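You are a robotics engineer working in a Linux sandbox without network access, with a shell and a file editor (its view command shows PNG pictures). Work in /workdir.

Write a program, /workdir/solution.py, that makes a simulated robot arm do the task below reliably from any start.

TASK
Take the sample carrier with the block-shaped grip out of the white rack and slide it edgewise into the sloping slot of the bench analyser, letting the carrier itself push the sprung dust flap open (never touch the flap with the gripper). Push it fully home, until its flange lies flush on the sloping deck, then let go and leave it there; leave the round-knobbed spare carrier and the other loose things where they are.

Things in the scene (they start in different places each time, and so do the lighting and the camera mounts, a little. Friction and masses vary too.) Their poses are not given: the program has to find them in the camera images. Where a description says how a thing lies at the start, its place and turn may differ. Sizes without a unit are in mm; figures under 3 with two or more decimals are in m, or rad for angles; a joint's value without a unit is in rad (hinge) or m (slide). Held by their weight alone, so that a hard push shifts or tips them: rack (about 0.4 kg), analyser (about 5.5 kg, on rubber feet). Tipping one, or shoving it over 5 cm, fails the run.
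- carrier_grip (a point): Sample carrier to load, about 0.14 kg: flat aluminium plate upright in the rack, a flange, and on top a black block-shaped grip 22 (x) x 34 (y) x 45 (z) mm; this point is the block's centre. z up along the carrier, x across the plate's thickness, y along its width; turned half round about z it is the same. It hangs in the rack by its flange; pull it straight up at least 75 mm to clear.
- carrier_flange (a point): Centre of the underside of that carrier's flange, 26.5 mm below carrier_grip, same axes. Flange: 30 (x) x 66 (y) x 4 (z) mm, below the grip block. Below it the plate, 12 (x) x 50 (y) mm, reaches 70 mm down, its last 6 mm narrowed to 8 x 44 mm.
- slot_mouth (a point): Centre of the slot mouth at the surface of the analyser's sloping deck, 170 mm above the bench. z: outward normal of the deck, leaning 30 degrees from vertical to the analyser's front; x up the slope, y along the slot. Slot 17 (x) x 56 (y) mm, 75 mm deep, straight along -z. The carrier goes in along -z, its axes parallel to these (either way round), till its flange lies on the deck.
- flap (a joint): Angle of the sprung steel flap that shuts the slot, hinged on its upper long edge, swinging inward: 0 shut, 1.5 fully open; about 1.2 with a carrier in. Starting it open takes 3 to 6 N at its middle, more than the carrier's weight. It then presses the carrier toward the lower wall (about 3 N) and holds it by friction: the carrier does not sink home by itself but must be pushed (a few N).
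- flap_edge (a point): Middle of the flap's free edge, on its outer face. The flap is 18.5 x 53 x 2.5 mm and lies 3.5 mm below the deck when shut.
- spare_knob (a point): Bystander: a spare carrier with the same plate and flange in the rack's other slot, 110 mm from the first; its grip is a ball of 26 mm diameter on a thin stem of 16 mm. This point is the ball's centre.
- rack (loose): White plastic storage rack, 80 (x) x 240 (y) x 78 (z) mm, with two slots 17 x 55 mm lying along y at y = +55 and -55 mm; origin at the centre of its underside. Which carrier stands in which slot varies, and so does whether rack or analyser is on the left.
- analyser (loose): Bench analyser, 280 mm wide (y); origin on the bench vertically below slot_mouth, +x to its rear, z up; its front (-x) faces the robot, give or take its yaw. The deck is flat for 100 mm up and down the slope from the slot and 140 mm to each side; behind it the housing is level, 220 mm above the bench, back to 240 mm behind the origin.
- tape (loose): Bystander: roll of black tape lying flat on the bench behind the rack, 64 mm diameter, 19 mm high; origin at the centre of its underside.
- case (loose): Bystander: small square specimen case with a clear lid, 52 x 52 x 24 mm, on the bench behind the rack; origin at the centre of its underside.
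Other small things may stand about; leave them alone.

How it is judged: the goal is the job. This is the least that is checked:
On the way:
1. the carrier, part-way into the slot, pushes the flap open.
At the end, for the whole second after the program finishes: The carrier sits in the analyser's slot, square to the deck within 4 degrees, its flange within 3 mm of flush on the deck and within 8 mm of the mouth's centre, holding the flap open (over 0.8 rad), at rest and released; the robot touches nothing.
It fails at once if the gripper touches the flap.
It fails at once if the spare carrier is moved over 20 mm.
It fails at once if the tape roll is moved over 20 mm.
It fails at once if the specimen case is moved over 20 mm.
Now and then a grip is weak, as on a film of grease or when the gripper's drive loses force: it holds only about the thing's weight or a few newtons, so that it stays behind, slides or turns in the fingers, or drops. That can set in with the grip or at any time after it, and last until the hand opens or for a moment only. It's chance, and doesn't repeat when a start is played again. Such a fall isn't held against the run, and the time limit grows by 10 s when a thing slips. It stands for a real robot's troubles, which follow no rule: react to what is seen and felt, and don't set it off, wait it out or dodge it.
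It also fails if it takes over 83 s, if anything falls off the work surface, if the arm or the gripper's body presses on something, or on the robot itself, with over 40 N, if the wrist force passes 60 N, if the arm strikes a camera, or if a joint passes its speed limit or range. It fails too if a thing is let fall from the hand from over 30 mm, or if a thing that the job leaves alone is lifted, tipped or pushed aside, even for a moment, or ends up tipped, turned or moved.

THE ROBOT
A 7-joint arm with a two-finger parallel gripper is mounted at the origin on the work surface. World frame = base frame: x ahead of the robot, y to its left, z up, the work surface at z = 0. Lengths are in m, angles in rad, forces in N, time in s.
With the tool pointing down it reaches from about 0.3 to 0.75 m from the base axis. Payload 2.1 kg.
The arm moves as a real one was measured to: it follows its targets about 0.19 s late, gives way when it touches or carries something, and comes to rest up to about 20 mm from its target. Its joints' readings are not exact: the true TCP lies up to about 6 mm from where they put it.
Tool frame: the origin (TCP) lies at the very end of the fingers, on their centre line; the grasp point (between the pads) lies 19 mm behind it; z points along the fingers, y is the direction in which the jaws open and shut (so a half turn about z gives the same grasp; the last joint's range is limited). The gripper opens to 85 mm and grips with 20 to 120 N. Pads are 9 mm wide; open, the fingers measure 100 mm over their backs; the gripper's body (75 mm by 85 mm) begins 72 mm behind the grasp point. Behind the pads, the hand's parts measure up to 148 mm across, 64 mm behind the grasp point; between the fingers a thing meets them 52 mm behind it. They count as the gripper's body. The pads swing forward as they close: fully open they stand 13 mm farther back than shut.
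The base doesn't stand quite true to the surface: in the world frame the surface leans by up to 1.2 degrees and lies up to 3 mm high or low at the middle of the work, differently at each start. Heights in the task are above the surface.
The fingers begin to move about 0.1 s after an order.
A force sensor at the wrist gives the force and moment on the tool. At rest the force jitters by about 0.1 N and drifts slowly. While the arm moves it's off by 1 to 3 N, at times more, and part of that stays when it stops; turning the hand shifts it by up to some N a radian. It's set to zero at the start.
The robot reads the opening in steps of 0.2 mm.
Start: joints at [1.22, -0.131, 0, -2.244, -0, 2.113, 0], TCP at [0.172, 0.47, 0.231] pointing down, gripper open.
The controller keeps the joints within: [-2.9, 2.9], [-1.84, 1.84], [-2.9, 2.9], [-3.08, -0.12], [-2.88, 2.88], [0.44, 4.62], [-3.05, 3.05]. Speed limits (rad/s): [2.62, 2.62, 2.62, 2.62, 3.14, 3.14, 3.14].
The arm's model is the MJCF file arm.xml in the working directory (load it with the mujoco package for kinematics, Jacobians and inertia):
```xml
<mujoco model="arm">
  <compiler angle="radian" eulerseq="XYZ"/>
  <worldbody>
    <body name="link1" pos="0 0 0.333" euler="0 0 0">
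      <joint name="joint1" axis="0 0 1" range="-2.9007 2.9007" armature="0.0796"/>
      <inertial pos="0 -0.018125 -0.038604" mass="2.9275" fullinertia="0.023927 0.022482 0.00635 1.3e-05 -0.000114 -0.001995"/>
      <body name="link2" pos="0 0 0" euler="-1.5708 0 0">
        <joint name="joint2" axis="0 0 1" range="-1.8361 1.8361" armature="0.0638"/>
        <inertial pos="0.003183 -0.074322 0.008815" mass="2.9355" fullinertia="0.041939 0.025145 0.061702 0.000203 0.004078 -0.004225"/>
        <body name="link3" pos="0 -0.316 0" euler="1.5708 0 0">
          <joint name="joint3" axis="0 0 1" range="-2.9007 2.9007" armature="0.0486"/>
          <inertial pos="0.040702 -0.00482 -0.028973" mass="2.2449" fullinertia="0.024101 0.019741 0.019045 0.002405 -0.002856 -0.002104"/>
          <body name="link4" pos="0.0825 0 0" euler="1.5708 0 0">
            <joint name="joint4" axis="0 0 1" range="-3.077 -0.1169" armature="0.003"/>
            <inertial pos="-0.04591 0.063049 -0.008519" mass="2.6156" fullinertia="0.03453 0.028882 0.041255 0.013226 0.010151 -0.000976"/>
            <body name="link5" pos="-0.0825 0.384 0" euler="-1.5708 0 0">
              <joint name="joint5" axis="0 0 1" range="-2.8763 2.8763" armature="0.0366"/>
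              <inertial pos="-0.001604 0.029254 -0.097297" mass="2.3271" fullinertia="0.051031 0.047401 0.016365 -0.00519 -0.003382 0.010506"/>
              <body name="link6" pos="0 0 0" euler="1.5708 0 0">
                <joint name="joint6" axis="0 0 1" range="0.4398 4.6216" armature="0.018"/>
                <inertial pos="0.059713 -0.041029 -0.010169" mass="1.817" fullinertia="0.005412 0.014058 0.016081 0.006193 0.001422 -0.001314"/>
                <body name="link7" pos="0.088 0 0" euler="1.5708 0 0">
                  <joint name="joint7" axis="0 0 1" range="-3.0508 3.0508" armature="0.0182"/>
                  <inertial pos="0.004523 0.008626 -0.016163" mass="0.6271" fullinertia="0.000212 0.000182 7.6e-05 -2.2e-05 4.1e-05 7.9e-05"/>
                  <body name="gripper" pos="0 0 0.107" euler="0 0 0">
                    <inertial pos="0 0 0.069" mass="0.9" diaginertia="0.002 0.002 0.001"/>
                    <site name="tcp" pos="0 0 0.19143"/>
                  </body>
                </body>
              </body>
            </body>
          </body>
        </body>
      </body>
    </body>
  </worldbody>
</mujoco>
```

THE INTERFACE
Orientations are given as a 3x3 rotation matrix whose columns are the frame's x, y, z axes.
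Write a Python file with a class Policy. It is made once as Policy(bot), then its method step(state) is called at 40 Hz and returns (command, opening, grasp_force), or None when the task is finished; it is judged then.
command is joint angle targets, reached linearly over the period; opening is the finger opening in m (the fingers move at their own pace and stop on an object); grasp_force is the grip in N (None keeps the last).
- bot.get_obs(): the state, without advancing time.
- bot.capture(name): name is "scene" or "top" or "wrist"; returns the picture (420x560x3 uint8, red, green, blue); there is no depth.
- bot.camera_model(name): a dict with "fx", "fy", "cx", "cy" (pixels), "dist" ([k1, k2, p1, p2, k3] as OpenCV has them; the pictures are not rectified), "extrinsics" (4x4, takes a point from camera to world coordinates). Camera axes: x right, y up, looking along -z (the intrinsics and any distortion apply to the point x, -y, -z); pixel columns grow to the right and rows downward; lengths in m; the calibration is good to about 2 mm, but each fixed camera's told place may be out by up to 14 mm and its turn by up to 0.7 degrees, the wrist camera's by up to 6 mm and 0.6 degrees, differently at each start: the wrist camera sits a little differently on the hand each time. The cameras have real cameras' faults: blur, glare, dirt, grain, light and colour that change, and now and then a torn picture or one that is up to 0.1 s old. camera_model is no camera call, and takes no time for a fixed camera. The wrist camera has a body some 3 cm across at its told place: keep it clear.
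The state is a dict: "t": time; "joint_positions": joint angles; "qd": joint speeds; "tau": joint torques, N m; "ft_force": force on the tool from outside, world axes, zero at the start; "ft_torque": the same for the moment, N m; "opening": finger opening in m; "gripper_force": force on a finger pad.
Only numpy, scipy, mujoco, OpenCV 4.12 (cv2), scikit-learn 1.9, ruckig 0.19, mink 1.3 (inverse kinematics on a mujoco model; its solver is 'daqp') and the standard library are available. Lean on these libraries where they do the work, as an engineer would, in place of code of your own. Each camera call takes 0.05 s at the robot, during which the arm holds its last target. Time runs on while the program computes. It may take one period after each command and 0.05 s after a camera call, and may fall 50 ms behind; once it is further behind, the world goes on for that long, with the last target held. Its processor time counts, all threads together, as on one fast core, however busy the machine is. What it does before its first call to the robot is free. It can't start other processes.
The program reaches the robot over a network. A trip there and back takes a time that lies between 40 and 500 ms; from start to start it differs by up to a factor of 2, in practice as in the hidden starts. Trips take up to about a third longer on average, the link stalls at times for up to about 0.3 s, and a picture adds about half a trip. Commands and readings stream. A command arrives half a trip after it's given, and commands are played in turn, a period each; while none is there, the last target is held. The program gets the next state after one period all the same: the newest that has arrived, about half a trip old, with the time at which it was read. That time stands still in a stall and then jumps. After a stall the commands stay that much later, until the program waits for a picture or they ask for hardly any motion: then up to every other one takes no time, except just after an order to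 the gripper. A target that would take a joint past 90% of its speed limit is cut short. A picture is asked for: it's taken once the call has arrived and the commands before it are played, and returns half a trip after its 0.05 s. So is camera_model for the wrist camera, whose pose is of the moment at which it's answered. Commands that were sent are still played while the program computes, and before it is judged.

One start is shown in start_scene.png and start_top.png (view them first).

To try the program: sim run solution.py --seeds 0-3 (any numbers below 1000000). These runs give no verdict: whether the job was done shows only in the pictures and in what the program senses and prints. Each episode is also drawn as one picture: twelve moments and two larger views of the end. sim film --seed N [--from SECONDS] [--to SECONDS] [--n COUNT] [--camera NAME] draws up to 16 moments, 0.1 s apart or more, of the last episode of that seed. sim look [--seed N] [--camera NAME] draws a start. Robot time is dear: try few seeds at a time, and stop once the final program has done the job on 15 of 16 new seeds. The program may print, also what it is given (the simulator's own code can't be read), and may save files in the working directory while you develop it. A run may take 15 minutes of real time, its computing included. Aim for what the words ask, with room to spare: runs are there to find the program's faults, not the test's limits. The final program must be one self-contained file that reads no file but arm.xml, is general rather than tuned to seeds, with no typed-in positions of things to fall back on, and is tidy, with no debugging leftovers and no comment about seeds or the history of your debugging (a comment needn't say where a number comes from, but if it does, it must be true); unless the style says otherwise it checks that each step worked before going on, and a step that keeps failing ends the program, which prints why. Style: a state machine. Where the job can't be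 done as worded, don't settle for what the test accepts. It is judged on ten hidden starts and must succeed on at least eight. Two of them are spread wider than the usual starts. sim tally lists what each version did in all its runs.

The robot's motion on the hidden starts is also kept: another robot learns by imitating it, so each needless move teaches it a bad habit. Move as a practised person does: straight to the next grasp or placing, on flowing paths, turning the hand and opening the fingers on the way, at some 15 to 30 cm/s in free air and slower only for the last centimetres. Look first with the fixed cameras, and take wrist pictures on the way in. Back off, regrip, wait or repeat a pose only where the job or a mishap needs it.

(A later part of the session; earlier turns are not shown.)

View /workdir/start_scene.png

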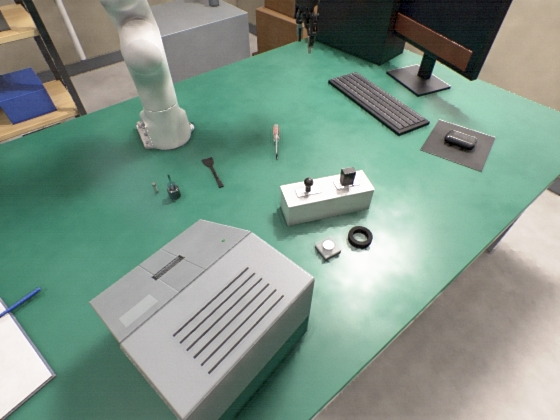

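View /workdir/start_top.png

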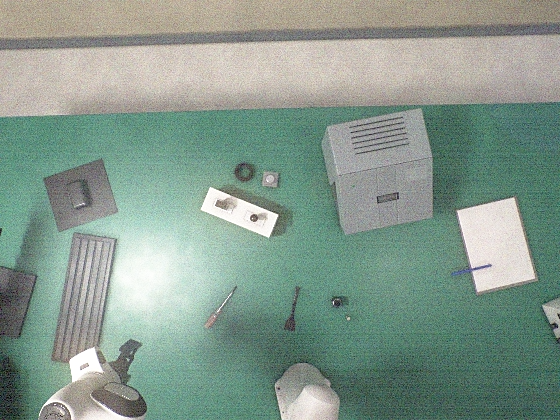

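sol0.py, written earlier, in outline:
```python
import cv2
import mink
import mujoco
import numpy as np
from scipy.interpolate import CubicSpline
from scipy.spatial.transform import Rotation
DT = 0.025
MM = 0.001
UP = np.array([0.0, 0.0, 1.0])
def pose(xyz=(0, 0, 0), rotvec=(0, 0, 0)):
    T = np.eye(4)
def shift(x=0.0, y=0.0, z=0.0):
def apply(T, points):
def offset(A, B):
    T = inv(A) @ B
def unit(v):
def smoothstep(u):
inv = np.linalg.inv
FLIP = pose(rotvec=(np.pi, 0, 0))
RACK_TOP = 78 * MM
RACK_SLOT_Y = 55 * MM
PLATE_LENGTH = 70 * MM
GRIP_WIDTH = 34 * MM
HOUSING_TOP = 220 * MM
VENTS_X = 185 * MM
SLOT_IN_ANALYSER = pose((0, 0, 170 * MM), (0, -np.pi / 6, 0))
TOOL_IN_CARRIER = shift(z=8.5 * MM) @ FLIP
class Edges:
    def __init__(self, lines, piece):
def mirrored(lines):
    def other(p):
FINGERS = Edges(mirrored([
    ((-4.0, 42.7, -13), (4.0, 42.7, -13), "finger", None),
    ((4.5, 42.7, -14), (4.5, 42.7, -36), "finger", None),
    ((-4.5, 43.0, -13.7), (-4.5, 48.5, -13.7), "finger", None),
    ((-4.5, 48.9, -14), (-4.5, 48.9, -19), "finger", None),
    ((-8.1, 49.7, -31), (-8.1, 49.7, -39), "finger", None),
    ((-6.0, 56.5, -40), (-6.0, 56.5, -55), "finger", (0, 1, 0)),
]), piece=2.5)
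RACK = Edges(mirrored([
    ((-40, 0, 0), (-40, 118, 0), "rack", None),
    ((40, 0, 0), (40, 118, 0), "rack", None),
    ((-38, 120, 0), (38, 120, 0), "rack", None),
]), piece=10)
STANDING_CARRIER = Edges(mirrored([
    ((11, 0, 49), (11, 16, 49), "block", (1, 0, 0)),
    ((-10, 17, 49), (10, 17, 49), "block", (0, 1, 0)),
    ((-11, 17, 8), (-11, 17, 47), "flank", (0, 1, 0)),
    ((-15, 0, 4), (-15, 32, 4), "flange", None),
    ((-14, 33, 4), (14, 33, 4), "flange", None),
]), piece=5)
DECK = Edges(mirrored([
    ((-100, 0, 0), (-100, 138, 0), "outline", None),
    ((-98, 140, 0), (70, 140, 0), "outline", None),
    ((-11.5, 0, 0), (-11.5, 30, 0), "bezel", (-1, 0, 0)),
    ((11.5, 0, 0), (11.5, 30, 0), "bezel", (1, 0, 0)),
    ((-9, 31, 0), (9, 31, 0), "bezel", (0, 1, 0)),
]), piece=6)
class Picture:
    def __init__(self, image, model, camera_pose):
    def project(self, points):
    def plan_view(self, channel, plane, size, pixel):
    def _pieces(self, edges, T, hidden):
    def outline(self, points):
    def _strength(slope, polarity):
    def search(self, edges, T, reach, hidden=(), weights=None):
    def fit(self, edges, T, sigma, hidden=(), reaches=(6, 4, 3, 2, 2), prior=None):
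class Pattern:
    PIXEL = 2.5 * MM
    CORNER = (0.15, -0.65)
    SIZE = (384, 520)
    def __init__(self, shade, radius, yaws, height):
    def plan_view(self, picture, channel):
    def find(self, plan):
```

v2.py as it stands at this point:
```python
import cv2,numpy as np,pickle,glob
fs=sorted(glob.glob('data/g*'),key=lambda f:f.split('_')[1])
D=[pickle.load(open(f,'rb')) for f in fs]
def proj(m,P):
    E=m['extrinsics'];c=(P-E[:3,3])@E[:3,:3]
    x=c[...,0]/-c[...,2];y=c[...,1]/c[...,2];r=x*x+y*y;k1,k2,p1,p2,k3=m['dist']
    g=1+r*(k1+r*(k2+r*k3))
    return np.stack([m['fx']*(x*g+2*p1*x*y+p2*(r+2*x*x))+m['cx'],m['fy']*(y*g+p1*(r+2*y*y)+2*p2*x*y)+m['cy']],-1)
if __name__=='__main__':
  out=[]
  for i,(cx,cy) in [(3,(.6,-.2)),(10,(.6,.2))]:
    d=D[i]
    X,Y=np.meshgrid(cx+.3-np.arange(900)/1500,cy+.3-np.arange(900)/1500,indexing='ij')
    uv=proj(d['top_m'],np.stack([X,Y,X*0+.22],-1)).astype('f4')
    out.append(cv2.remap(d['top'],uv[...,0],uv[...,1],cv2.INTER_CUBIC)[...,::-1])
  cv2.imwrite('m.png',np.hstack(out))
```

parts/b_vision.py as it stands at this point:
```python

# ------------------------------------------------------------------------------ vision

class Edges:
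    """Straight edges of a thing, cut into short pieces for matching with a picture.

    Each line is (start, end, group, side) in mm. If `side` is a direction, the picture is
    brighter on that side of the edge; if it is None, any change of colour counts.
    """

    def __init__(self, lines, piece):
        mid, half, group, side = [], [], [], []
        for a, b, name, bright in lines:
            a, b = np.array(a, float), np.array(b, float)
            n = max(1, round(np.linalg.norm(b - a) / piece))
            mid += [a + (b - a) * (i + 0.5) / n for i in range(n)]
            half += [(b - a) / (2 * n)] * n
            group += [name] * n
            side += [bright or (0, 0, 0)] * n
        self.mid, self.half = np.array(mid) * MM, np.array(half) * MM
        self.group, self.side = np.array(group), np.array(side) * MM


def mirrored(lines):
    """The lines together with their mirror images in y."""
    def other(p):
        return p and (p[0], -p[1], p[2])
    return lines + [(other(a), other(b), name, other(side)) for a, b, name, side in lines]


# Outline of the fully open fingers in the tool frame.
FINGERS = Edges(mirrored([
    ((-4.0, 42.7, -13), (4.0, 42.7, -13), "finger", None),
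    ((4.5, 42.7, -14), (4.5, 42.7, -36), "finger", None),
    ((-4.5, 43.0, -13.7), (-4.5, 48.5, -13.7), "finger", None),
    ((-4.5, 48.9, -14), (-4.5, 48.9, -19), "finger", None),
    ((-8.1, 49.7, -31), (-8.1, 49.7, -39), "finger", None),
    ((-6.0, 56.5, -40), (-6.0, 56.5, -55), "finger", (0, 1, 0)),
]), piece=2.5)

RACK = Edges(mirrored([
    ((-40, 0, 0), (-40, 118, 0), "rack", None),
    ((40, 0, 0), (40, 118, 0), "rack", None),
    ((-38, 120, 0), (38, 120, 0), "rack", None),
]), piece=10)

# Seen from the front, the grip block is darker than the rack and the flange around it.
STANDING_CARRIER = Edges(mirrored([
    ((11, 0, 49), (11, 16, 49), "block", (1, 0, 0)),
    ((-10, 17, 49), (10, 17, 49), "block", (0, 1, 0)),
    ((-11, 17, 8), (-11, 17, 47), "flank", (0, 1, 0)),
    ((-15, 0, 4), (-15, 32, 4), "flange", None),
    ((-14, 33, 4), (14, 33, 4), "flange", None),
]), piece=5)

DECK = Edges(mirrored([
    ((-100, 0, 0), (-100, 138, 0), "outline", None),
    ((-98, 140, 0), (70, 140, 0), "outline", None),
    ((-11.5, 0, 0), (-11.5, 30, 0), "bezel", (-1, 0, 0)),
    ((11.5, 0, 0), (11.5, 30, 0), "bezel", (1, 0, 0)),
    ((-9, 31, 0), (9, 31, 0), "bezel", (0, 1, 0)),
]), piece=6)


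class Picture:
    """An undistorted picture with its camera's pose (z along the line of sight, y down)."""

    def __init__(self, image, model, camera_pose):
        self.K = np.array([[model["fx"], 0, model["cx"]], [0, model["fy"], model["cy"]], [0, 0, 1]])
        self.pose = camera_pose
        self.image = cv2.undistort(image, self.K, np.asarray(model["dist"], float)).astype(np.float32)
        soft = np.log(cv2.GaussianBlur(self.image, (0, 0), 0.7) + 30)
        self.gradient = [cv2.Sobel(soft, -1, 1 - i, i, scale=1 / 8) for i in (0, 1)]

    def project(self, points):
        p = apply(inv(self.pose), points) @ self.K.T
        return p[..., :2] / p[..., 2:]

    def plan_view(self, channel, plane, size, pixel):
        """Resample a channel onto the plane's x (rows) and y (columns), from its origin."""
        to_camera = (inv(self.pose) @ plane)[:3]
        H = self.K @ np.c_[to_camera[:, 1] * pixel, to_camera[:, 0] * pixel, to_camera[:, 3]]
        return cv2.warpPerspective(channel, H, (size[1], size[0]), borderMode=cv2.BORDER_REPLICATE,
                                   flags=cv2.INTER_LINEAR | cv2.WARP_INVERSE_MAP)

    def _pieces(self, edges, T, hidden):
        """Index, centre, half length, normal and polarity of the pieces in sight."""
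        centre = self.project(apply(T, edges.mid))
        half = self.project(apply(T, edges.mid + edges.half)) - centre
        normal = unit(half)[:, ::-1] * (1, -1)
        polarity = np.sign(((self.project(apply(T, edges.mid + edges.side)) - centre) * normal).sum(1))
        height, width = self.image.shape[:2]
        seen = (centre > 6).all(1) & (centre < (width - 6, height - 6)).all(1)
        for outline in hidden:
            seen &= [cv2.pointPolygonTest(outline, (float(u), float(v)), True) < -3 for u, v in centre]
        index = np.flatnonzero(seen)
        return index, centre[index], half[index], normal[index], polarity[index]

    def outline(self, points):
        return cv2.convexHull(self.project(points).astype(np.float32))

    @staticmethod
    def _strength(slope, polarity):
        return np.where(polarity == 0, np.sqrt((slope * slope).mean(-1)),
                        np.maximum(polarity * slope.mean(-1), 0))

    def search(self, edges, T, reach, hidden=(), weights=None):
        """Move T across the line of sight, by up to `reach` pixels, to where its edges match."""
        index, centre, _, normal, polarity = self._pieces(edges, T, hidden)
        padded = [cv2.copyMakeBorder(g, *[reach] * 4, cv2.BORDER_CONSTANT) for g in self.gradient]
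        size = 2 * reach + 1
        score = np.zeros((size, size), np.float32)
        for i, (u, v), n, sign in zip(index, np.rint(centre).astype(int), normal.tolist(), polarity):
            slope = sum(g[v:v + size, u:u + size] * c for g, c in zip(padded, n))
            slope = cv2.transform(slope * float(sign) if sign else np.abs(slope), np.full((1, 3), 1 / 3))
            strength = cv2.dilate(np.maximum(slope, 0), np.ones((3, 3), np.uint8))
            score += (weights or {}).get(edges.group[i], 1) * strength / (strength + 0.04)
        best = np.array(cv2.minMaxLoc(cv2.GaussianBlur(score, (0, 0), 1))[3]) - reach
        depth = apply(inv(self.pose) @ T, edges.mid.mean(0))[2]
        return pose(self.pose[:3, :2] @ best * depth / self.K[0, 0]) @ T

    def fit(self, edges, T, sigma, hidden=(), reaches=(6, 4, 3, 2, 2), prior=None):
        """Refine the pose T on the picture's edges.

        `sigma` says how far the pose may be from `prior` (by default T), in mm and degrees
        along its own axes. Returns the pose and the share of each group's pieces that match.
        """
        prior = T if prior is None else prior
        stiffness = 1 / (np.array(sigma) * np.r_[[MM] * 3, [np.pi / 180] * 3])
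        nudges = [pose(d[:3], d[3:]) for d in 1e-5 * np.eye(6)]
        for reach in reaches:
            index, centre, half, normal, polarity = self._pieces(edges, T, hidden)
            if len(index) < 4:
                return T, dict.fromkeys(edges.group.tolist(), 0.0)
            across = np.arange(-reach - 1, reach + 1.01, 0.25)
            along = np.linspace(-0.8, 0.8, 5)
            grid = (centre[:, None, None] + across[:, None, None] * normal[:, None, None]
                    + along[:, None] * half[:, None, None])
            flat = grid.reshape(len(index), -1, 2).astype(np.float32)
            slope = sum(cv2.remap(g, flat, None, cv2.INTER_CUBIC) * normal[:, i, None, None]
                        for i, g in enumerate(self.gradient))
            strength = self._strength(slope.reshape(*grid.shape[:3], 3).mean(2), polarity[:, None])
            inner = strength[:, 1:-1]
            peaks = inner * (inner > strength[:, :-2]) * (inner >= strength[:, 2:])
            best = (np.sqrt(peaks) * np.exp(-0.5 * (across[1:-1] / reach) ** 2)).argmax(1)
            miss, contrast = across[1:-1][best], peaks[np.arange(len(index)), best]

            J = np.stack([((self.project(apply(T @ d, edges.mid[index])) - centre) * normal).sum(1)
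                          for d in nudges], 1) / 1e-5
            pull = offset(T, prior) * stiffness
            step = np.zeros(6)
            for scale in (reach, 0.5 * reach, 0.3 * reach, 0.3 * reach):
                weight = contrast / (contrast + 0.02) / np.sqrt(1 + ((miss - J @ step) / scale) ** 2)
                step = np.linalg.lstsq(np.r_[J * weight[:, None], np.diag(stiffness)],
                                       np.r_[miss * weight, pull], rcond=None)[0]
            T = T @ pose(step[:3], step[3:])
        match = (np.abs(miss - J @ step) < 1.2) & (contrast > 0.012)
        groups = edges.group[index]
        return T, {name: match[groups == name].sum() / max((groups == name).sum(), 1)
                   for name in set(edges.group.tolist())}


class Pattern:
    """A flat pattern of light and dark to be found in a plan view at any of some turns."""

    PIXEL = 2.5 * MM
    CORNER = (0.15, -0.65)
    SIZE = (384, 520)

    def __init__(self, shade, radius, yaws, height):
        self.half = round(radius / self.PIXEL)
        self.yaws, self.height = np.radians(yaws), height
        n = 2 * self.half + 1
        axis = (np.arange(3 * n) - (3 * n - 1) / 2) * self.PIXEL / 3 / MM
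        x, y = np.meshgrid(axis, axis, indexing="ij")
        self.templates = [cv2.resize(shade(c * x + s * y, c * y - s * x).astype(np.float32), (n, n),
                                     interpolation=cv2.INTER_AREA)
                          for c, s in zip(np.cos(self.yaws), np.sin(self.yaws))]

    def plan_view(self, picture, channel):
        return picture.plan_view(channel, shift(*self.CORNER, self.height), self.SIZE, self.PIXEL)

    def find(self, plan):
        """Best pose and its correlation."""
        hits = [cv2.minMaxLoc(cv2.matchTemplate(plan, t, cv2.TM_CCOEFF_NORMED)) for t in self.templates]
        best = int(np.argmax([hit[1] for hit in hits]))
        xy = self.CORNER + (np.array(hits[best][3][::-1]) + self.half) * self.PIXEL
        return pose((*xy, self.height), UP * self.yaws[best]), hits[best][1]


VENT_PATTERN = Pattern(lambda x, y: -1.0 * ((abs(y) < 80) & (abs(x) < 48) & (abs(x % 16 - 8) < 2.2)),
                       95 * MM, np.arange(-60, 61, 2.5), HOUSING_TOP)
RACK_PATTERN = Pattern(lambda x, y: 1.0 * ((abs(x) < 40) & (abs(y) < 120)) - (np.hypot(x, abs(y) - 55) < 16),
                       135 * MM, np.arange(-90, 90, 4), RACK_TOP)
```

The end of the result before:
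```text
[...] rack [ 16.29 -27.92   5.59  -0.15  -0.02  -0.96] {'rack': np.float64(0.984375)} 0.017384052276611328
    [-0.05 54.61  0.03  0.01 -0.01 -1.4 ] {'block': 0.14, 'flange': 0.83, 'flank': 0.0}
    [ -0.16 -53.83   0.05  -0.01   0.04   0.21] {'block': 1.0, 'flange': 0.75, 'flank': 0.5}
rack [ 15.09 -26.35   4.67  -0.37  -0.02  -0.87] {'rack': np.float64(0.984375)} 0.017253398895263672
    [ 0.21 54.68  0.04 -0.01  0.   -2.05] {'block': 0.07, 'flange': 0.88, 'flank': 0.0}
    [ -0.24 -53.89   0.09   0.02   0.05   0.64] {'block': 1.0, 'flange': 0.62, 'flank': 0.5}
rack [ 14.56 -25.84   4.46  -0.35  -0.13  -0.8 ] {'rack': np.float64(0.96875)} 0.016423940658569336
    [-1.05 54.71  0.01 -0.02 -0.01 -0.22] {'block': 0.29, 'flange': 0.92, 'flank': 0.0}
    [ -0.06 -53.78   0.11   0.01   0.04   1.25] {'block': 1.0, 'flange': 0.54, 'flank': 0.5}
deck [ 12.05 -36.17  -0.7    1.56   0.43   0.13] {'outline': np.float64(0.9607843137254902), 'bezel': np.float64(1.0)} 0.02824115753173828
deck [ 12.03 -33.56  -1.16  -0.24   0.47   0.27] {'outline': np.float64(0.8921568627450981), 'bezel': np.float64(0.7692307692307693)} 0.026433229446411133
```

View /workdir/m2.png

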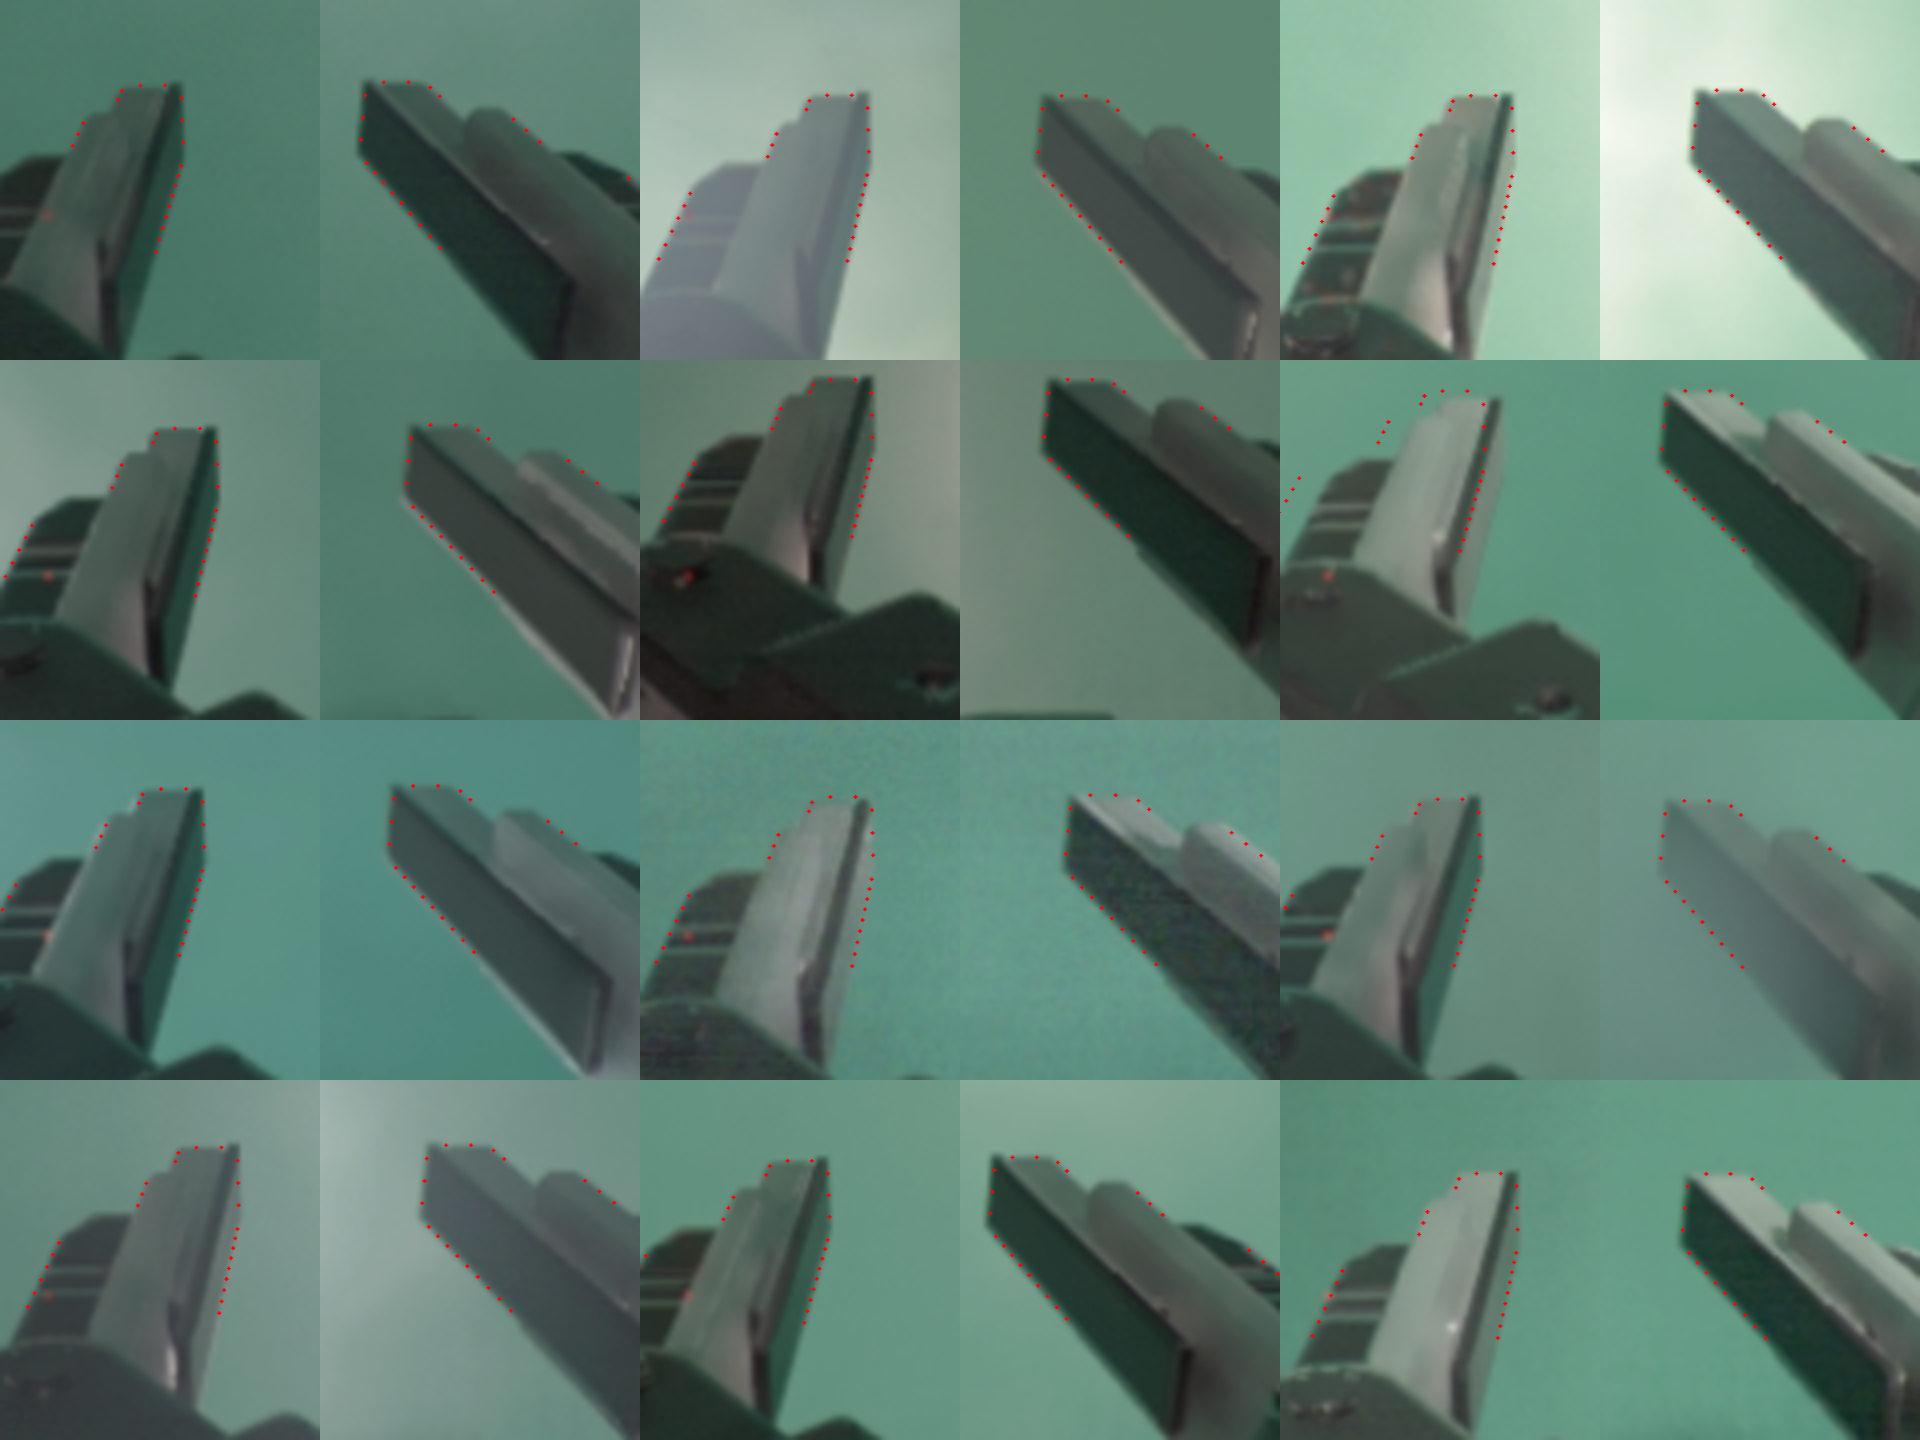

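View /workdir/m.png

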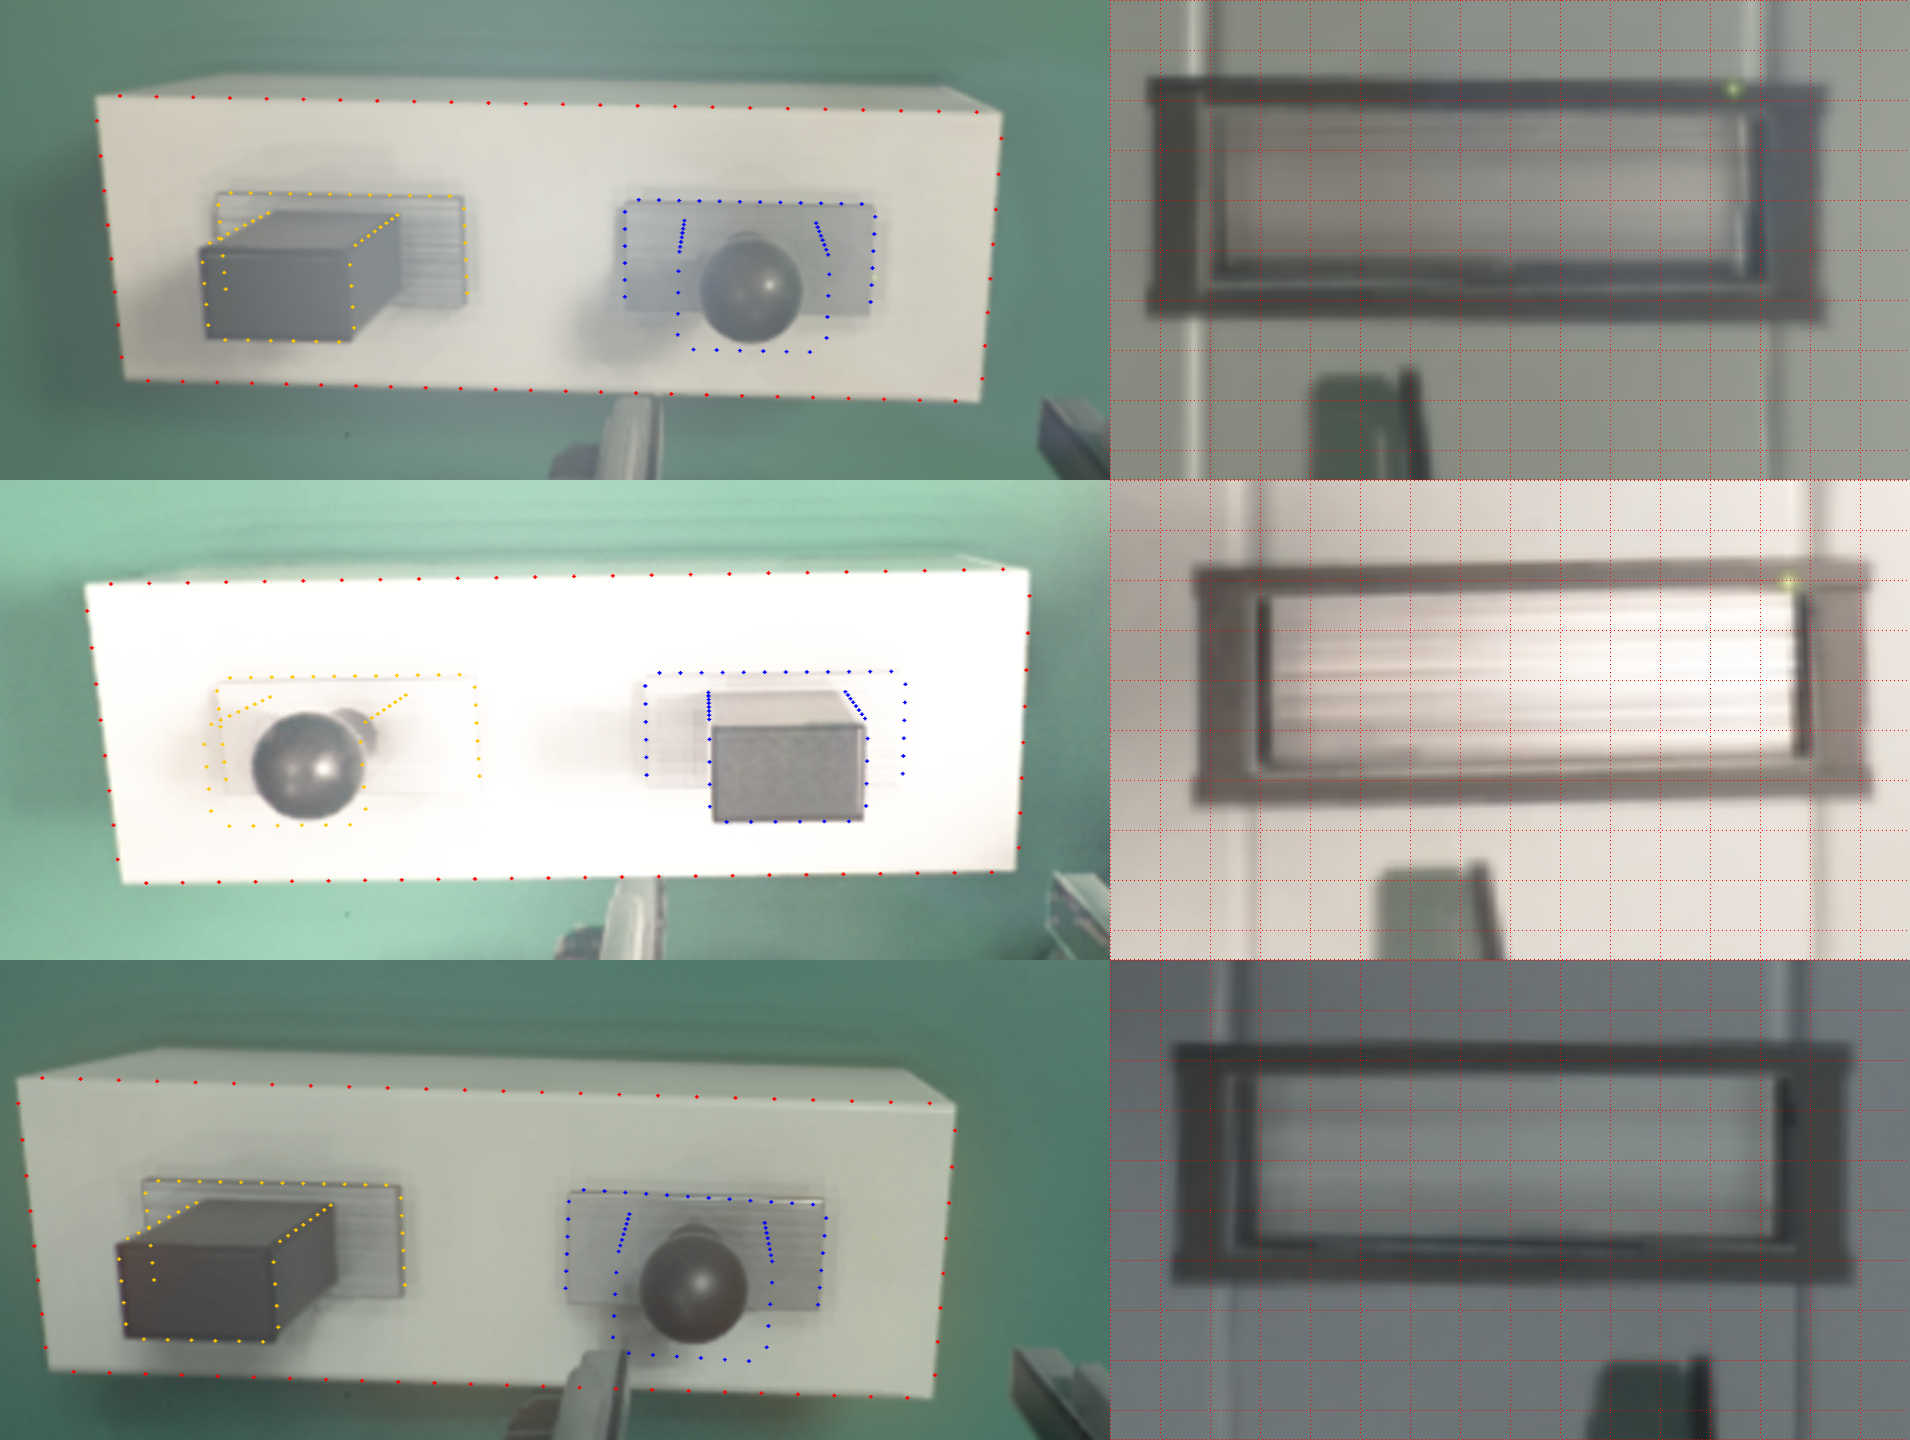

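```bash
cd /workdir; python - <<'E'
s=open('parts/b_vision.py').read()
s=s.replace('''    ((-11.5, 0, 0), (-11.5, 30, 0), "bezel", (-1, 0, 0)),
    ((11.5, 0, 0), (11.5, 30, 0), "bezel", (1, 0, 0)),
    ((-9, 31, 0), (9, 31, 0), "bezel", (0, 1, 0)),''','''    ((-12, 0, 0), (-12, 32, 0), "bezel", (-1, 0, 0)),
    ((12, 0, 0), (12, 32, 0), "bezel", (1, 0, 0)),
    ((-10, 33.5, 0), (10, 33.5, 0), "bezel", (0, 1, 0)),''')
s=s.replace('''class Pattern:''','''    def locate(self, edges, T, sigma, reach, depths, hidden=(), weights=None):
        """Search and fit from several distances (mm nearer or farther); keep the best."""
        fits = []
        for depth in depths:
            start = pose(self.pose[:3, 2] * depth * MM) @ T
            start = self.search(edges, start, reach, hidden, weights)
            fits.append(self.fit(edges, start, sigma, hidden, prior=T))
            if min(fits[-1][1].values()) > 0.92:
                break
        return max(fits, key=lambda fit: sum(fit[1].values()))


class Pattern:''').replace("\n\n\n    def locate","\n\n    def locate")
s+='''
def find_analyser(picture):
    """Pose of the slot, from the vents on the housing; None if they don't show."""
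    plan = VENT_PATTERN.plan_view(picture, np.log(picture.image.mean(2) + 10))
    vents, score = VENT_PATTERN.find(np.clip(plan - cv2.medianBlur(plan, 5), -0.3, 0.05))
    return vents @ shift(x=-VENTS_X, z=-HOUSING_TOP) @ SLOT_IN_ANALYSER if score > 0.4 else None


def find_rack(picture):
    """Pose of the rack's top, its x pointing away from the robot; None if it doesn't show."""
    rack, score = RACK_PATTERN.find(RACK_PATTERN.plan_view(picture, picture.image[..., 0].copy()))
    if rack[:2, 0] @ rack[:2, 3] < 0:
        rack = rack @ pose(rotvec=UP * np.pi)
    return rack if score > 0.55 else None


def blockiness(picture, slot):
    """How much more the grip over a rack slot looks like a block than a ball, from above."""
    plan = picture.plan_view(picture.image.mean(2), slot @ shift(-0.028, -0.034, 0.038), (57, 69), MM)
    x, y = np.mgrid[-20:21, -26:27]
    block, ball = (cv2.matchTemplate(plan, cv2.GaussianBlur(1 - shape.astype(np.float32), (0, 0), 2),
                                     cv2.TM_CCOEFF_NORMED).max()
                   for shape in ((abs(x) <= 12) & (abs(y) <= 19), np.hypot(x, y) <= 12))
    return block - ball

'''
open('parts/b_vision.py','w').write(s)
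E
cat > parts/c_arm.py <<'E'

# --------------------------------------------------------------------------------- arm

class Arm:
    """Kinematics, and the targets that make the soft, sticky arm follow a motion.

    The arm acts as springs and dampers on its joints and its flange, with dry friction in
    each joint. What this model leaves over of the joint torques is tracked as a bias.
    """

    JOINT_SPRING = np.diag([40.0, 30, 50, 25, 35, 25, 10])
    JOINT_DAMPER = np.diag([4.0, 6, 5, 5, 3, 2, 1])
    FLANGE_SPRING = np.diag([400.0] * 3 + [15.0] * 3)
    FLANGE_DAMPER = np.diag([37.0] * 3 + [2.0] * 3)
    FRICTION = np.array([0.88, 1.05, 0.75, 0.93, 0.80, 0.75, 0.54])
    SPEED_LIMIT = np.array([2.62] * 4 + [3.14] * 3)

    def __init__(self):
        self.model = mujoco.MjModel.from_xml_path("arm.xml")
        self.data = mujoco.MjData(self.model)
        self.flange = self.model.body("gripper").id
        self.low, self.high = (self.model.jnt_range + (0.05, -0.05)).T
        self.configuration = mink.Configuration(self.model)
        self.tool_task = mink.FrameTask("tcp", "site", position_cost=1.0, orientation_cost=0.3)
        self.posture_task = mink.PostureTask(self.model, cost=1e-3)
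        self.limits = [mink.ConfigurationLimit(self.model, min_distance_from_limits=0.1)]
        self.bias = np.zeros(7)
        self.torque_zero = np.zeros(7)
        self.heading = np.zeros(7)
        self.load = np.zeros(3)
        self.previous = None

    def tool(self, q):
        self.data.qpos[:] = q
        mujoco.mj_kinematics(self.model, self.data)
        T = np.eye(4)
        T[:3, :3], T[:3, 3] = self.data.site_xmat[0].reshape(3, 3), self.data.site_xpos[0]
        return T

    def solve(self, T, q, posture, rounds=3):
        """Joint angles for the tool pose T, starting from q and keeping near `posture`."""
        self.configuration.update(q)
        self.tool_task.set_target(mink.SE3.from_matrix(T))
        self.posture_task.set_target(posture)
        for _ in range(rounds):
            step = mink.solve_ik(self.configuration, [self.tool_task, self.posture_task], 1.0,
                                 "daqp", damping=1e-6, limits=self.limits)
            self.configuration.integrate_inplace(step / max(1.0, np.abs(step).max() / 0.4), 1.0)
        return self.configuration.q

    def _dynamics(self, q, qd):
        """Stiffness, damping, inertia, gravity and Coriolis torque, and the TCP's Jacobian."""
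        self.data.qpos[:], self.data.qvel[:] = q, qd
        mujoco.mj_forward(self.model, self.data)
        J, tcp, M = np.zeros((6, 7)), np.zeros((3, 7)), np.zeros((7, 7))
        mujoco.mj_jacBody(self.model, self.data, J[:3], J[3:], self.flange)
        mujoco.mj_jacSite(self.model, self.data, tcp, None, 0)
        for row, axis in zip(M, np.eye(7)):
            mujoco.mj_mulM(self.model, self.data, row, axis)
        return (self.JOINT_SPRING + J.T @ self.FLANGE_SPRING @ J, self.JOINT_DAMPER + J.T @ self.FLANGE_DAMPER @ J,
                M, self.data.qfrc_bias.copy(), tcp)

    def zero_torques(self, state, target):
        """At rest the springs' torques are known, which gives the torque readings' zero."""
        q = state["joint_positions"]
        K, _, _, gravity, _ = self._dynamics(q, np.zeros(7))
        zero = state["tau"] - gravity - K @ (target - q)
        self.bias += self.torque_zero - zero
        self.torque_zero = zero

    def observe(self, state, free):
        """Update the bias from a new reading; only while the hand is `free` of contact."""
        before, self.previous = self.previous, state
        dt = state["t"] - before["t"] if before else 0.0
        if not free or not 0 < dt < 0.12:
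            return
        q = state["joint_positions"]
        qd = (q - before["joint_positions"]) / dt
        _, _, M, gravity, J = self._dynamics(q, state["qd"])
        rest = (state["tau"] - self.torque_zero - gravity + J.T @ self.load
                - M @ (state["qd"] - before["qd"]) / dt)
        seen = np.where(np.abs(qd) > 0.005, rest - self.FRICTION * np.sign(qd),
                        np.clip(self.bias, rest - self.FRICTION, rest + self.FRICTION))
        self.bias += (seen - self.bias) * dt / 0.3

    def target(self, q, qd, qdd, push):
        """The target that takes the arm through q at qd and qdd, pushing with `push`."""
        self.heading = np.clip(self.heading + np.clip(qd * DT / 0.0005, -0.4, 0.4), -1, 1)
        K, D, M, _, J = self._dynamics(q, qd)
        torque = D @ qd + M @ qdd + self.FRICTION * self.heading + self.bias + J.T @ (push - self.load)
        return np.clip(q + np.linalg.solve(K, torque), self.low, self.high)


class Path:
    """A chain of tool poses, each with the speed allowed there."""

    ACCELERATION = 0.6
    TURN_RADIUS = 0.2

    def __init__(self, start):
        self.poses, self.speeds = [start], []

    def curve(self, controls, end, speed, turn=(0.0, 1.0)):
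        """Add a Bezier curve; the hand turns over the share `turn` of it."""
        start = self.poses[-1]
        points = bezier([start[:3, 3], *controls, end[:3, 3]], 100)
        arc = np.r_[0, np.cumsum(np.linalg.norm(np.diff(points, axis=0), axis=1) + 1e-9)]
        rotvec = offset(start, end)[3:]
        count = int(np.clip((arc[-1] + 0.1 * np.linalg.norm(rotvec)) / 0.012, 5, 40))
        for u in np.linspace(0, 1, count + 1)[1:]:
            T = start @ pose(rotvec=rotvec * smoothstep((u - turn[0]) / (turn[1] - turn[0])))
            T[:3, 3] = [np.interp(u * arc[-1], arc, axis) for axis in points.T]
            self.poses.append(T)
            self.speeds.append(speed)
        return self

    def line(self, end, speed):
        return self.curve([], end, speed)

    def motion(self, arm, q, posture=None):
        """Joint angles, speeds and accelerations for each period, from rest at q to rest."""
        steps = np.array([offset(a, b) for a, b in zip(self.poses, self.poses[1:])])
        arc = np.r_[0, np.cumsum(np.linalg.norm(steps * np.repeat([1, self.TURN_RADIUS], 3), axis=1) + 1e-6)]
        knots = [q]
        for T, s in zip(self.poses[1:], arc[1:]):
            near = knots[-1] if posture is None else q + (posture - q) * smoothstep(s / arc[-1])
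            knots.append(arm.solve(T, knots[-1], near))
        if np.linalg.norm(offset(arm.tool(knots[-1]), self.poses[-1])[:3]) > 3 * MM:
            raise Failure("a pose is out of the arm's reach")
        joints = CubicSpline(arc, knots, bc_type="natural")

        s = np.linspace(0, arc[-1], 400)
        allowed = np.array(self.speeds)[np.searchsorted(arc, s).clip(1, len(self.speeds)) - 1]
        allowed = np.minimum(allowed, (0.45 * arm.SPEED_LIMIT / (np.abs(joints(s, 1)) + 1e-6)).min(1))
        allowed[[0, -1]] = 0
        speed = np.sqrt((allowed ** 2 + 2 * self.ACCELERATION * np.abs(s[:, None] - s)).min(1))
        times = np.r_[0, np.cumsum(2 * np.diff(s) / (speed[1:] + speed[:-1]))]
        window = np.hanning(13)
        s = np.interp(np.arange(-12 * DT, times[-1] + 13 * DT, DT), times, s)
        angles = joints(np.convolve(s, window / window.sum(), "valid"))
        speeds = np.gradient(angles, DT, axis=0)
        return list(zip(angles, speeds, np.gradient(speeds, DT, axis=0)))


def bezier(points, count):
    u = np.linspace(0, 1, count)[:, None, None]
    points = np.array(points)[None]
    while points.shape[1] > 1:
        points = points[:, :-1] * (1 - u) + points[:, 1:] * u
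    return points[:, 0]

E
cat > parts/d_policy.py <<'E'

# ----------------------------------------------------------------------------- the job

class Failure(Exception):
    """A step can't be done; the message says why."""


FAST = 0.28
OPEN = 85 * MM
AJAR = 60 * MM
GRIP_FORCE = 80.0
WEIGHT = 1.4


class Policy:
    def __init__(self, bot):
        self.bot = bot
        self.arm = Arm()
        self.opening = OPEN
        self.push = np.zeros(3)
        self.free = True
        self.machine = self.run()

    def step(self, state):
        self.state = state
        self.arm.observe(state, self.free)
        try:
            self.q, qd, qdd = next(self.machine)
        except StopIteration:
            return None
        self.command = self.arm.target(self.q, qd, qdd, self.push)
        return self.command, self.opening, GRIP_FORCE

    def run(self):
        state = self.survey
        try:
            while state:
                state = yield from state()
        except Failure as why:
            print(f"Stopped: {why}.")

    def tool(self):
        return self.arm.tool(self.state["joint_positions"])

    def hold(self, seconds):
        for _ in range(round(seconds / DT)):
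            yield self.q, np.zeros(7), np.zeros(7)

    def path(self):
        return Path(self.arm.tool(self.q))

    def follow(self, path, posture=None):
        yield from path.motion(self.arm, self.q, posture)

    def look(self):
        yield from self.hold(0.1)
        image = self.bot.capture("wrist")
        self.state = self.bot.get_obs()
        self.arm.zero_torques(self.state, self.command)
        self.q = self.state["joint_positions"]
        return Picture(image, self.wrist, self.tool() @ self.mount)

    def posture(self, T):
        q = np.array([np.arctan2(T[1, 3], T[0, 3]), 0.1, 0, -2.1, 0, 2.3, 0])
        return self.arm.solve(T, q, q, rounds=12)

    def clearance(self, points):
        x, y, z = apply(inv(self.slot @ inv(SLOT_IN_ANALYSER)), points).T
        deck = apply(inv(self.slot), points)[:, 2]
        return np.max([deck, z - HOUSING_TOP, abs(y) - 0.16, -0.12 - x, x - 0.26], 0)

    def survey(self):
        self.q = self.command = self.state["joint_positions"]
        model = self.bot.camera_model("top")
        top = Picture(self.bot.capture("top"), model, model["extrinsics"] @ FLIP)
        self.slot, self.rack = find_analyser(top), find_rack(top)
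        self.side = max((RACK_SLOT_Y, -RACK_SLOT_Y), key=lambda y: blockiness(top, self.rack @ shift(y=y)))
        self.wrist = self.bot.camera_model("wrist")
        self.state = self.bot.get_obs()
        self.mount = inv(self.tool()) @ self.wrist["extrinsics"] @ FLIP
        picture = Picture(self.bot.capture("wrist"), self.wrist, self.mount)
        seen, match = picture.locate(FINGERS, np.eye(4), (4, 4, 4, .3, .3, .3), 22, (0, -3, 3))
        print('fingers', offset(np.eye(4), seen) * U, match)
        self.mount = inv(seen) @ self.mount
        yield from self.hold(DT)
        return self.approach

    def approach(self):
        goal = self.rack @ shift(y=self.side, z=0.11) @ TOOL_IN_CARRIER
        path = self.path()
        a, b = path.poses[0][:3, 3], goal[:3, 3]
        for rise in np.arange(0, 0.3, 0.02):
            controls = [a + (b - a) * 0.25 + UP * rise, b + (a - b) * 0.1 + UP * (rise + 0.05)]
            if self.clearance(bezier([a, *controls, b], 40)).min() > 0.04:
                break
        print('rise', rise)
        self.opening = AJAR
        yield from self.follow(path.curve(controls, goal, FAST), self.posture(goal))
        picture = yield from self.look()
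        rack, match = picture.locate(RACK, self.rack, (20, 20, 15, 1, 1, 4), 60, (0, -12, 12))
        print('rack', offset(self.rack, rack) * U, match)
        self.slot = pose(rack[:3, 3] - self.rack[:3, 3]) @ self.slot
        self.rack = rack
        fits = {y: picture.fit(STANDING_CARRIER, rack @ shift(y=y), (2, 2, .5, .2, .2, 2), reaches=(4, 3, 2, 2))
                for y in (self.side, -self.side)}
        side = max(fits, key=lambda y: fits[y][1]["block"])
        print('side ok', side == self.side, fits[side][1])
        self.carrier = fits[side][0]
        return self.grasp

    def grasp(self):
        goal = self.carrier @ TOOL_IN_CARRIER
        path = self.path()
        above = goal @ shift(z=-0.04)
        path.curve([apply(goal, (0, 0, -0.08))], above, 0.2).line(goal @ shift(z=-0.015), 0.15).line(goal, 0.05)
        yield from self.follow(path)
        self.free = False
        self.opening = 0.0
        yield from self.hold(1.0)
        print('grasp err', offset(goal, self.tool()) * U, self.state['opening'], self.state['gripper_force'])
        picture = yield from self.look()
        self.held = inv(self.tool()) @ self.carrier
        return self.carry

    def carry(self):
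        path = self.path()
        start = path.poses[0]
        self.arm.load = -WEIGHT * UP
        out = pose(self.rack[:3, 2] * 0.085) @ start
        goal = self.slot @ shift(z=PLATE_LENGTH + 0.05) @ inv(self.held)
        a, b = out[:3, 3], goal[:3, 3]
        for rise in np.arange(0.04, 0.4, 0.02):
            controls = [a + UP * (rise + b[2] - a[2]), b + self.slot[:3, 2] * rise]
            if self.clearance(bezier([a, *controls, b], 40)[:-8] - UP * 0.08).min() > 0.04:
                break
        print('rise', rise)
        path.line(out, 0.15).curve(controls, goal, FAST)
        for i, point in enumerate(path.motion(self.arm, self.q, self.posture(goal))):
            self.free = i > 45
            yield point
        picture = yield from self.look()
        self.see_slot(picture)
        goal = self.slot @ shift(z=PLATE_LENGTH + 0.006) @ inv(self.held)
        yield from self.follow(self.path().curve([apply(goal, (0, 0, -0.025))], goal, 0.08))
        picture = yield from self.look()
        print('align err', offset(goal @ self.held @ shift(z=-.07), self.tool() @ self.held @ shift(z=-.07)) * U)
        self.see_slot(picture)
        return self.insert

    def see_slot(self, picture):
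        box = np.array([(x, y, z) for x in (-1, 1) for y in (-1, 1) for z in (0, 1)])
        C = self.tool() @ self.held
        hidden = [picture.outline(apply(C, box * (.015, .033, .004))), picture.outline(apply(C, box * (.006, .025, -.07)))]
        slot, match = picture.locate(DECK, self.slot, (20, 20, 15, 1, 1, 3), 40, (0, -12, 12), hidden, {"bezel": 3})
        print('slot', offset(self.slot, slot) * U, match)
        self.slot = slot

    def insert(self):
        at = lambda depth: self.slot @ shift(z=PLATE_LENGTH - depth) @ inv(self.held)
        self.free = False
        path = self.path().line(at(-0.001), 0.02).line(at(0.008), 0.015).line(at(0.062), 0.05).line(at(0.071), 0.02)
        for point in path.motion(self.arm, self.q):
            depth = PLATE_LENGTH - (inv(self.slot) @ self.arm.tool(point[0]) @ self.held)[2, 3]
            self.push = -self.slot[:3, 2] * np.interp(depth, (.003, .007, .015, .025, .067, .071), (0, 6, 6, 3, 3, 7))
            yield point
        yield from self.hold(1.0)
        print('seated', offset(self.slot, self.tool() @ self.held) * U)
        picture = yield from self.look()
        self.push = np.zeros(3)
        self.arm.load = np.zeros(3)
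        self.opening = AJAR
        yield from self.hold(0.5)
        path = self.path()
        yield from self.follow(path.line(pose(self.slot[:3, 2] * 0.09) @ path.poses[0], 0.15))
        picture = yield from self.look()
        return None
E
cat > parts/z_dev.py <<'E'

import pickle,time
U=np.r_[[1e3]*3,[57.3]*3]
np.set_printoptions(precision=2,suppress=True,linewidth=160,legacy='1.25')
_P=Policy;_Pic=Picture;PICS=[]
class Picture(_Pic):
    def __init__(s,image,model,cp):
        super().__init__(image,model,cp);PICS.append(dict(im=image,model=model,pose=cp,**POL[0].snap()))
POL=[]
class Policy(_P):
    def __init__(s,bot):
        super().__init__(bot);s.log=[];POL.append(s);s.fn=f'/workdir/data/r_{time.time_ns()}.pkl'
    def snap(s):
        return dict(st=s.state,n=len(s.log),**{k:getattr(s,k,None) for k in('slot','rack','held','carrier','mount','side')},zero=s.arm.torque_zero.copy())
    def step(s,st):
        r=super().step(st)
        if r is None:
            pickle.dump(dict(log=s.log,pics=PICS,end=s.snap()),open(s.fn,'wb'));print(s.fn)
        else: s.log.append((st,r[0],s.q,s.arm.bias.copy(),s.push.copy(),s.opening))
        return r
E
cat > mk.sh <<'E'
cat parts/a_head.py parts/b_vision.py parts/c_arm.py parts/d_policy.py > solution.py; cp solution.py sol0.py; cat solution.py parts/z_dev.py > dev.py
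E
sh mk.sh; cat > t4.py <<'E'
from sol0 import *
from v2 import D
truth=[-1,-1,1,1,1,-1,1,-1,1,-1,-1,-1]
for d,t in zip(D,truth):
  for k in('top','top2'):
    p=Picture(d[k],d['top_m'],d['top_m']['extrinsics']@FLIP);r=find_rack(p)
    print(round(blockiness(p,r@shift(y=t*.055)),2),round(blockiness(p,r@shift(y=-t*.055)),2),find_analyser(p) is not None,end=' | ')
  print()
E
python t4.py; sim run dev.py --seeds 1-2
```

```text
0.22 -0.01 True | 0.22 -0.01 True | 
0.24 -0.09 True | 0.22 -0.09 True | 
0.22 -0.12 True | 0.22 -0.12 True | 
0.23 -0.13 True | 0.23 -0.13 True | 
0.2 -0.11 True | 0.2 -0.11 True | 
0.21 -0.19 True | 0.21 -0.21 True | 
0.22 -0.31 True | 0.22 -0.31 True | 
0.27 -0.26 True | 0.27 -0.26 True | 
0.22 -0.03 True | 0.22 -0.03 True | 
0.21 -0.12 True | 0.2 -0.12 True | 
0.25 -0.3 True | 0.25 -0.3 True | 
0.18 -0.16 True | 0.19 -0.22 True | 
seed 1: ran (20.07 s, 0.24 s of it while the program computed)
  peaks (forces smoothed over 0.04 s; joint_speed as a share of its limit): {'wrist_N': 21.64, 'joint_speed': 0.32}
  printed:
    fingers [ 2.22  3.29 -0.28 -0.15  0.05 -0.14] {'finger': 1.0}
    rise 0.0
    rack [ 12.51 -23.72   3.35  -0.32   0.17  -1.01] {'rack': 0.9375}
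    side ok True {'flange': 0.9166666666666666, 'flank': 0.1875, 'block': 1.0}
    grasp err [ 0.96 -0.14 -0.74  0.08  0.13  0.03] 0.033136 32.90104329586029
    rise 0.07999999999999999
    slot [-0.96 -3.35  0.32 -0.4   0.16  0.42] {'bezel': 1.0, 'outline': 0.9607843137254902}
    align err [ 0.12  0.1   0.02 -0.01 -0.05 -0.01]
    slot [ 0.61  0.54  0.59 -0.09 -0.16  0.1 ] {'bezel': 1.0, 'outline': 0.9313725490196079}
    seated [ 1.91  0.22  2.79  0.27 -0.45 -0.04]
    /workdir/data/r_1799219899630487267.pkl
seed 2: ran (23.32 s, 0.33 s of it while the program computed)
  peaks (forces smoothed over 0.04 s; joint_speed as a share of its limit): {'wrist_N': 11.49, 'joint_speed': 0.29}
  printed:
    fingers [ 4.24 -1.68  1.2   0.09 -0.04  0.04] {'finger': 1.0}
    rise 0.0
    rack [ -0.09 -14.21  -3.01   0.16   0.04  -1.68] {'rack': 1.0}
    side ok True {'block': 1.0, 'flange': 1.0, 'flank': 0.125}
    grasp err [ 1.23  0.52 -0.95  0.04  0.18  0.08] 0.031920000000000004 81.26235672287294
    rise 0.04
    slot [ 8.15  5.51  5.87  1.36 -0.18  0.17] {'bezel': 1.0, 'outline': 0.9411764705882353}
    align err [ 0.33  0.35  0.07  0.04 -0.04  0.01]
    slot [-0.73 -0.6  -0.09  0.3  -0.    0.04] {'bezel': 1.0, 'outline': 0.9215686274509803}
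    seated [-3.02 -0.91  1.95 -0.27  0.23  0.04]
    /workdir/data/r_1799219899550675822.pkl
seed 1 drawn, picture: /workdir/pics/film_17_1.png
seed 2 drawn, picture: /workdir/pics/film_17_2.png
2 run
```

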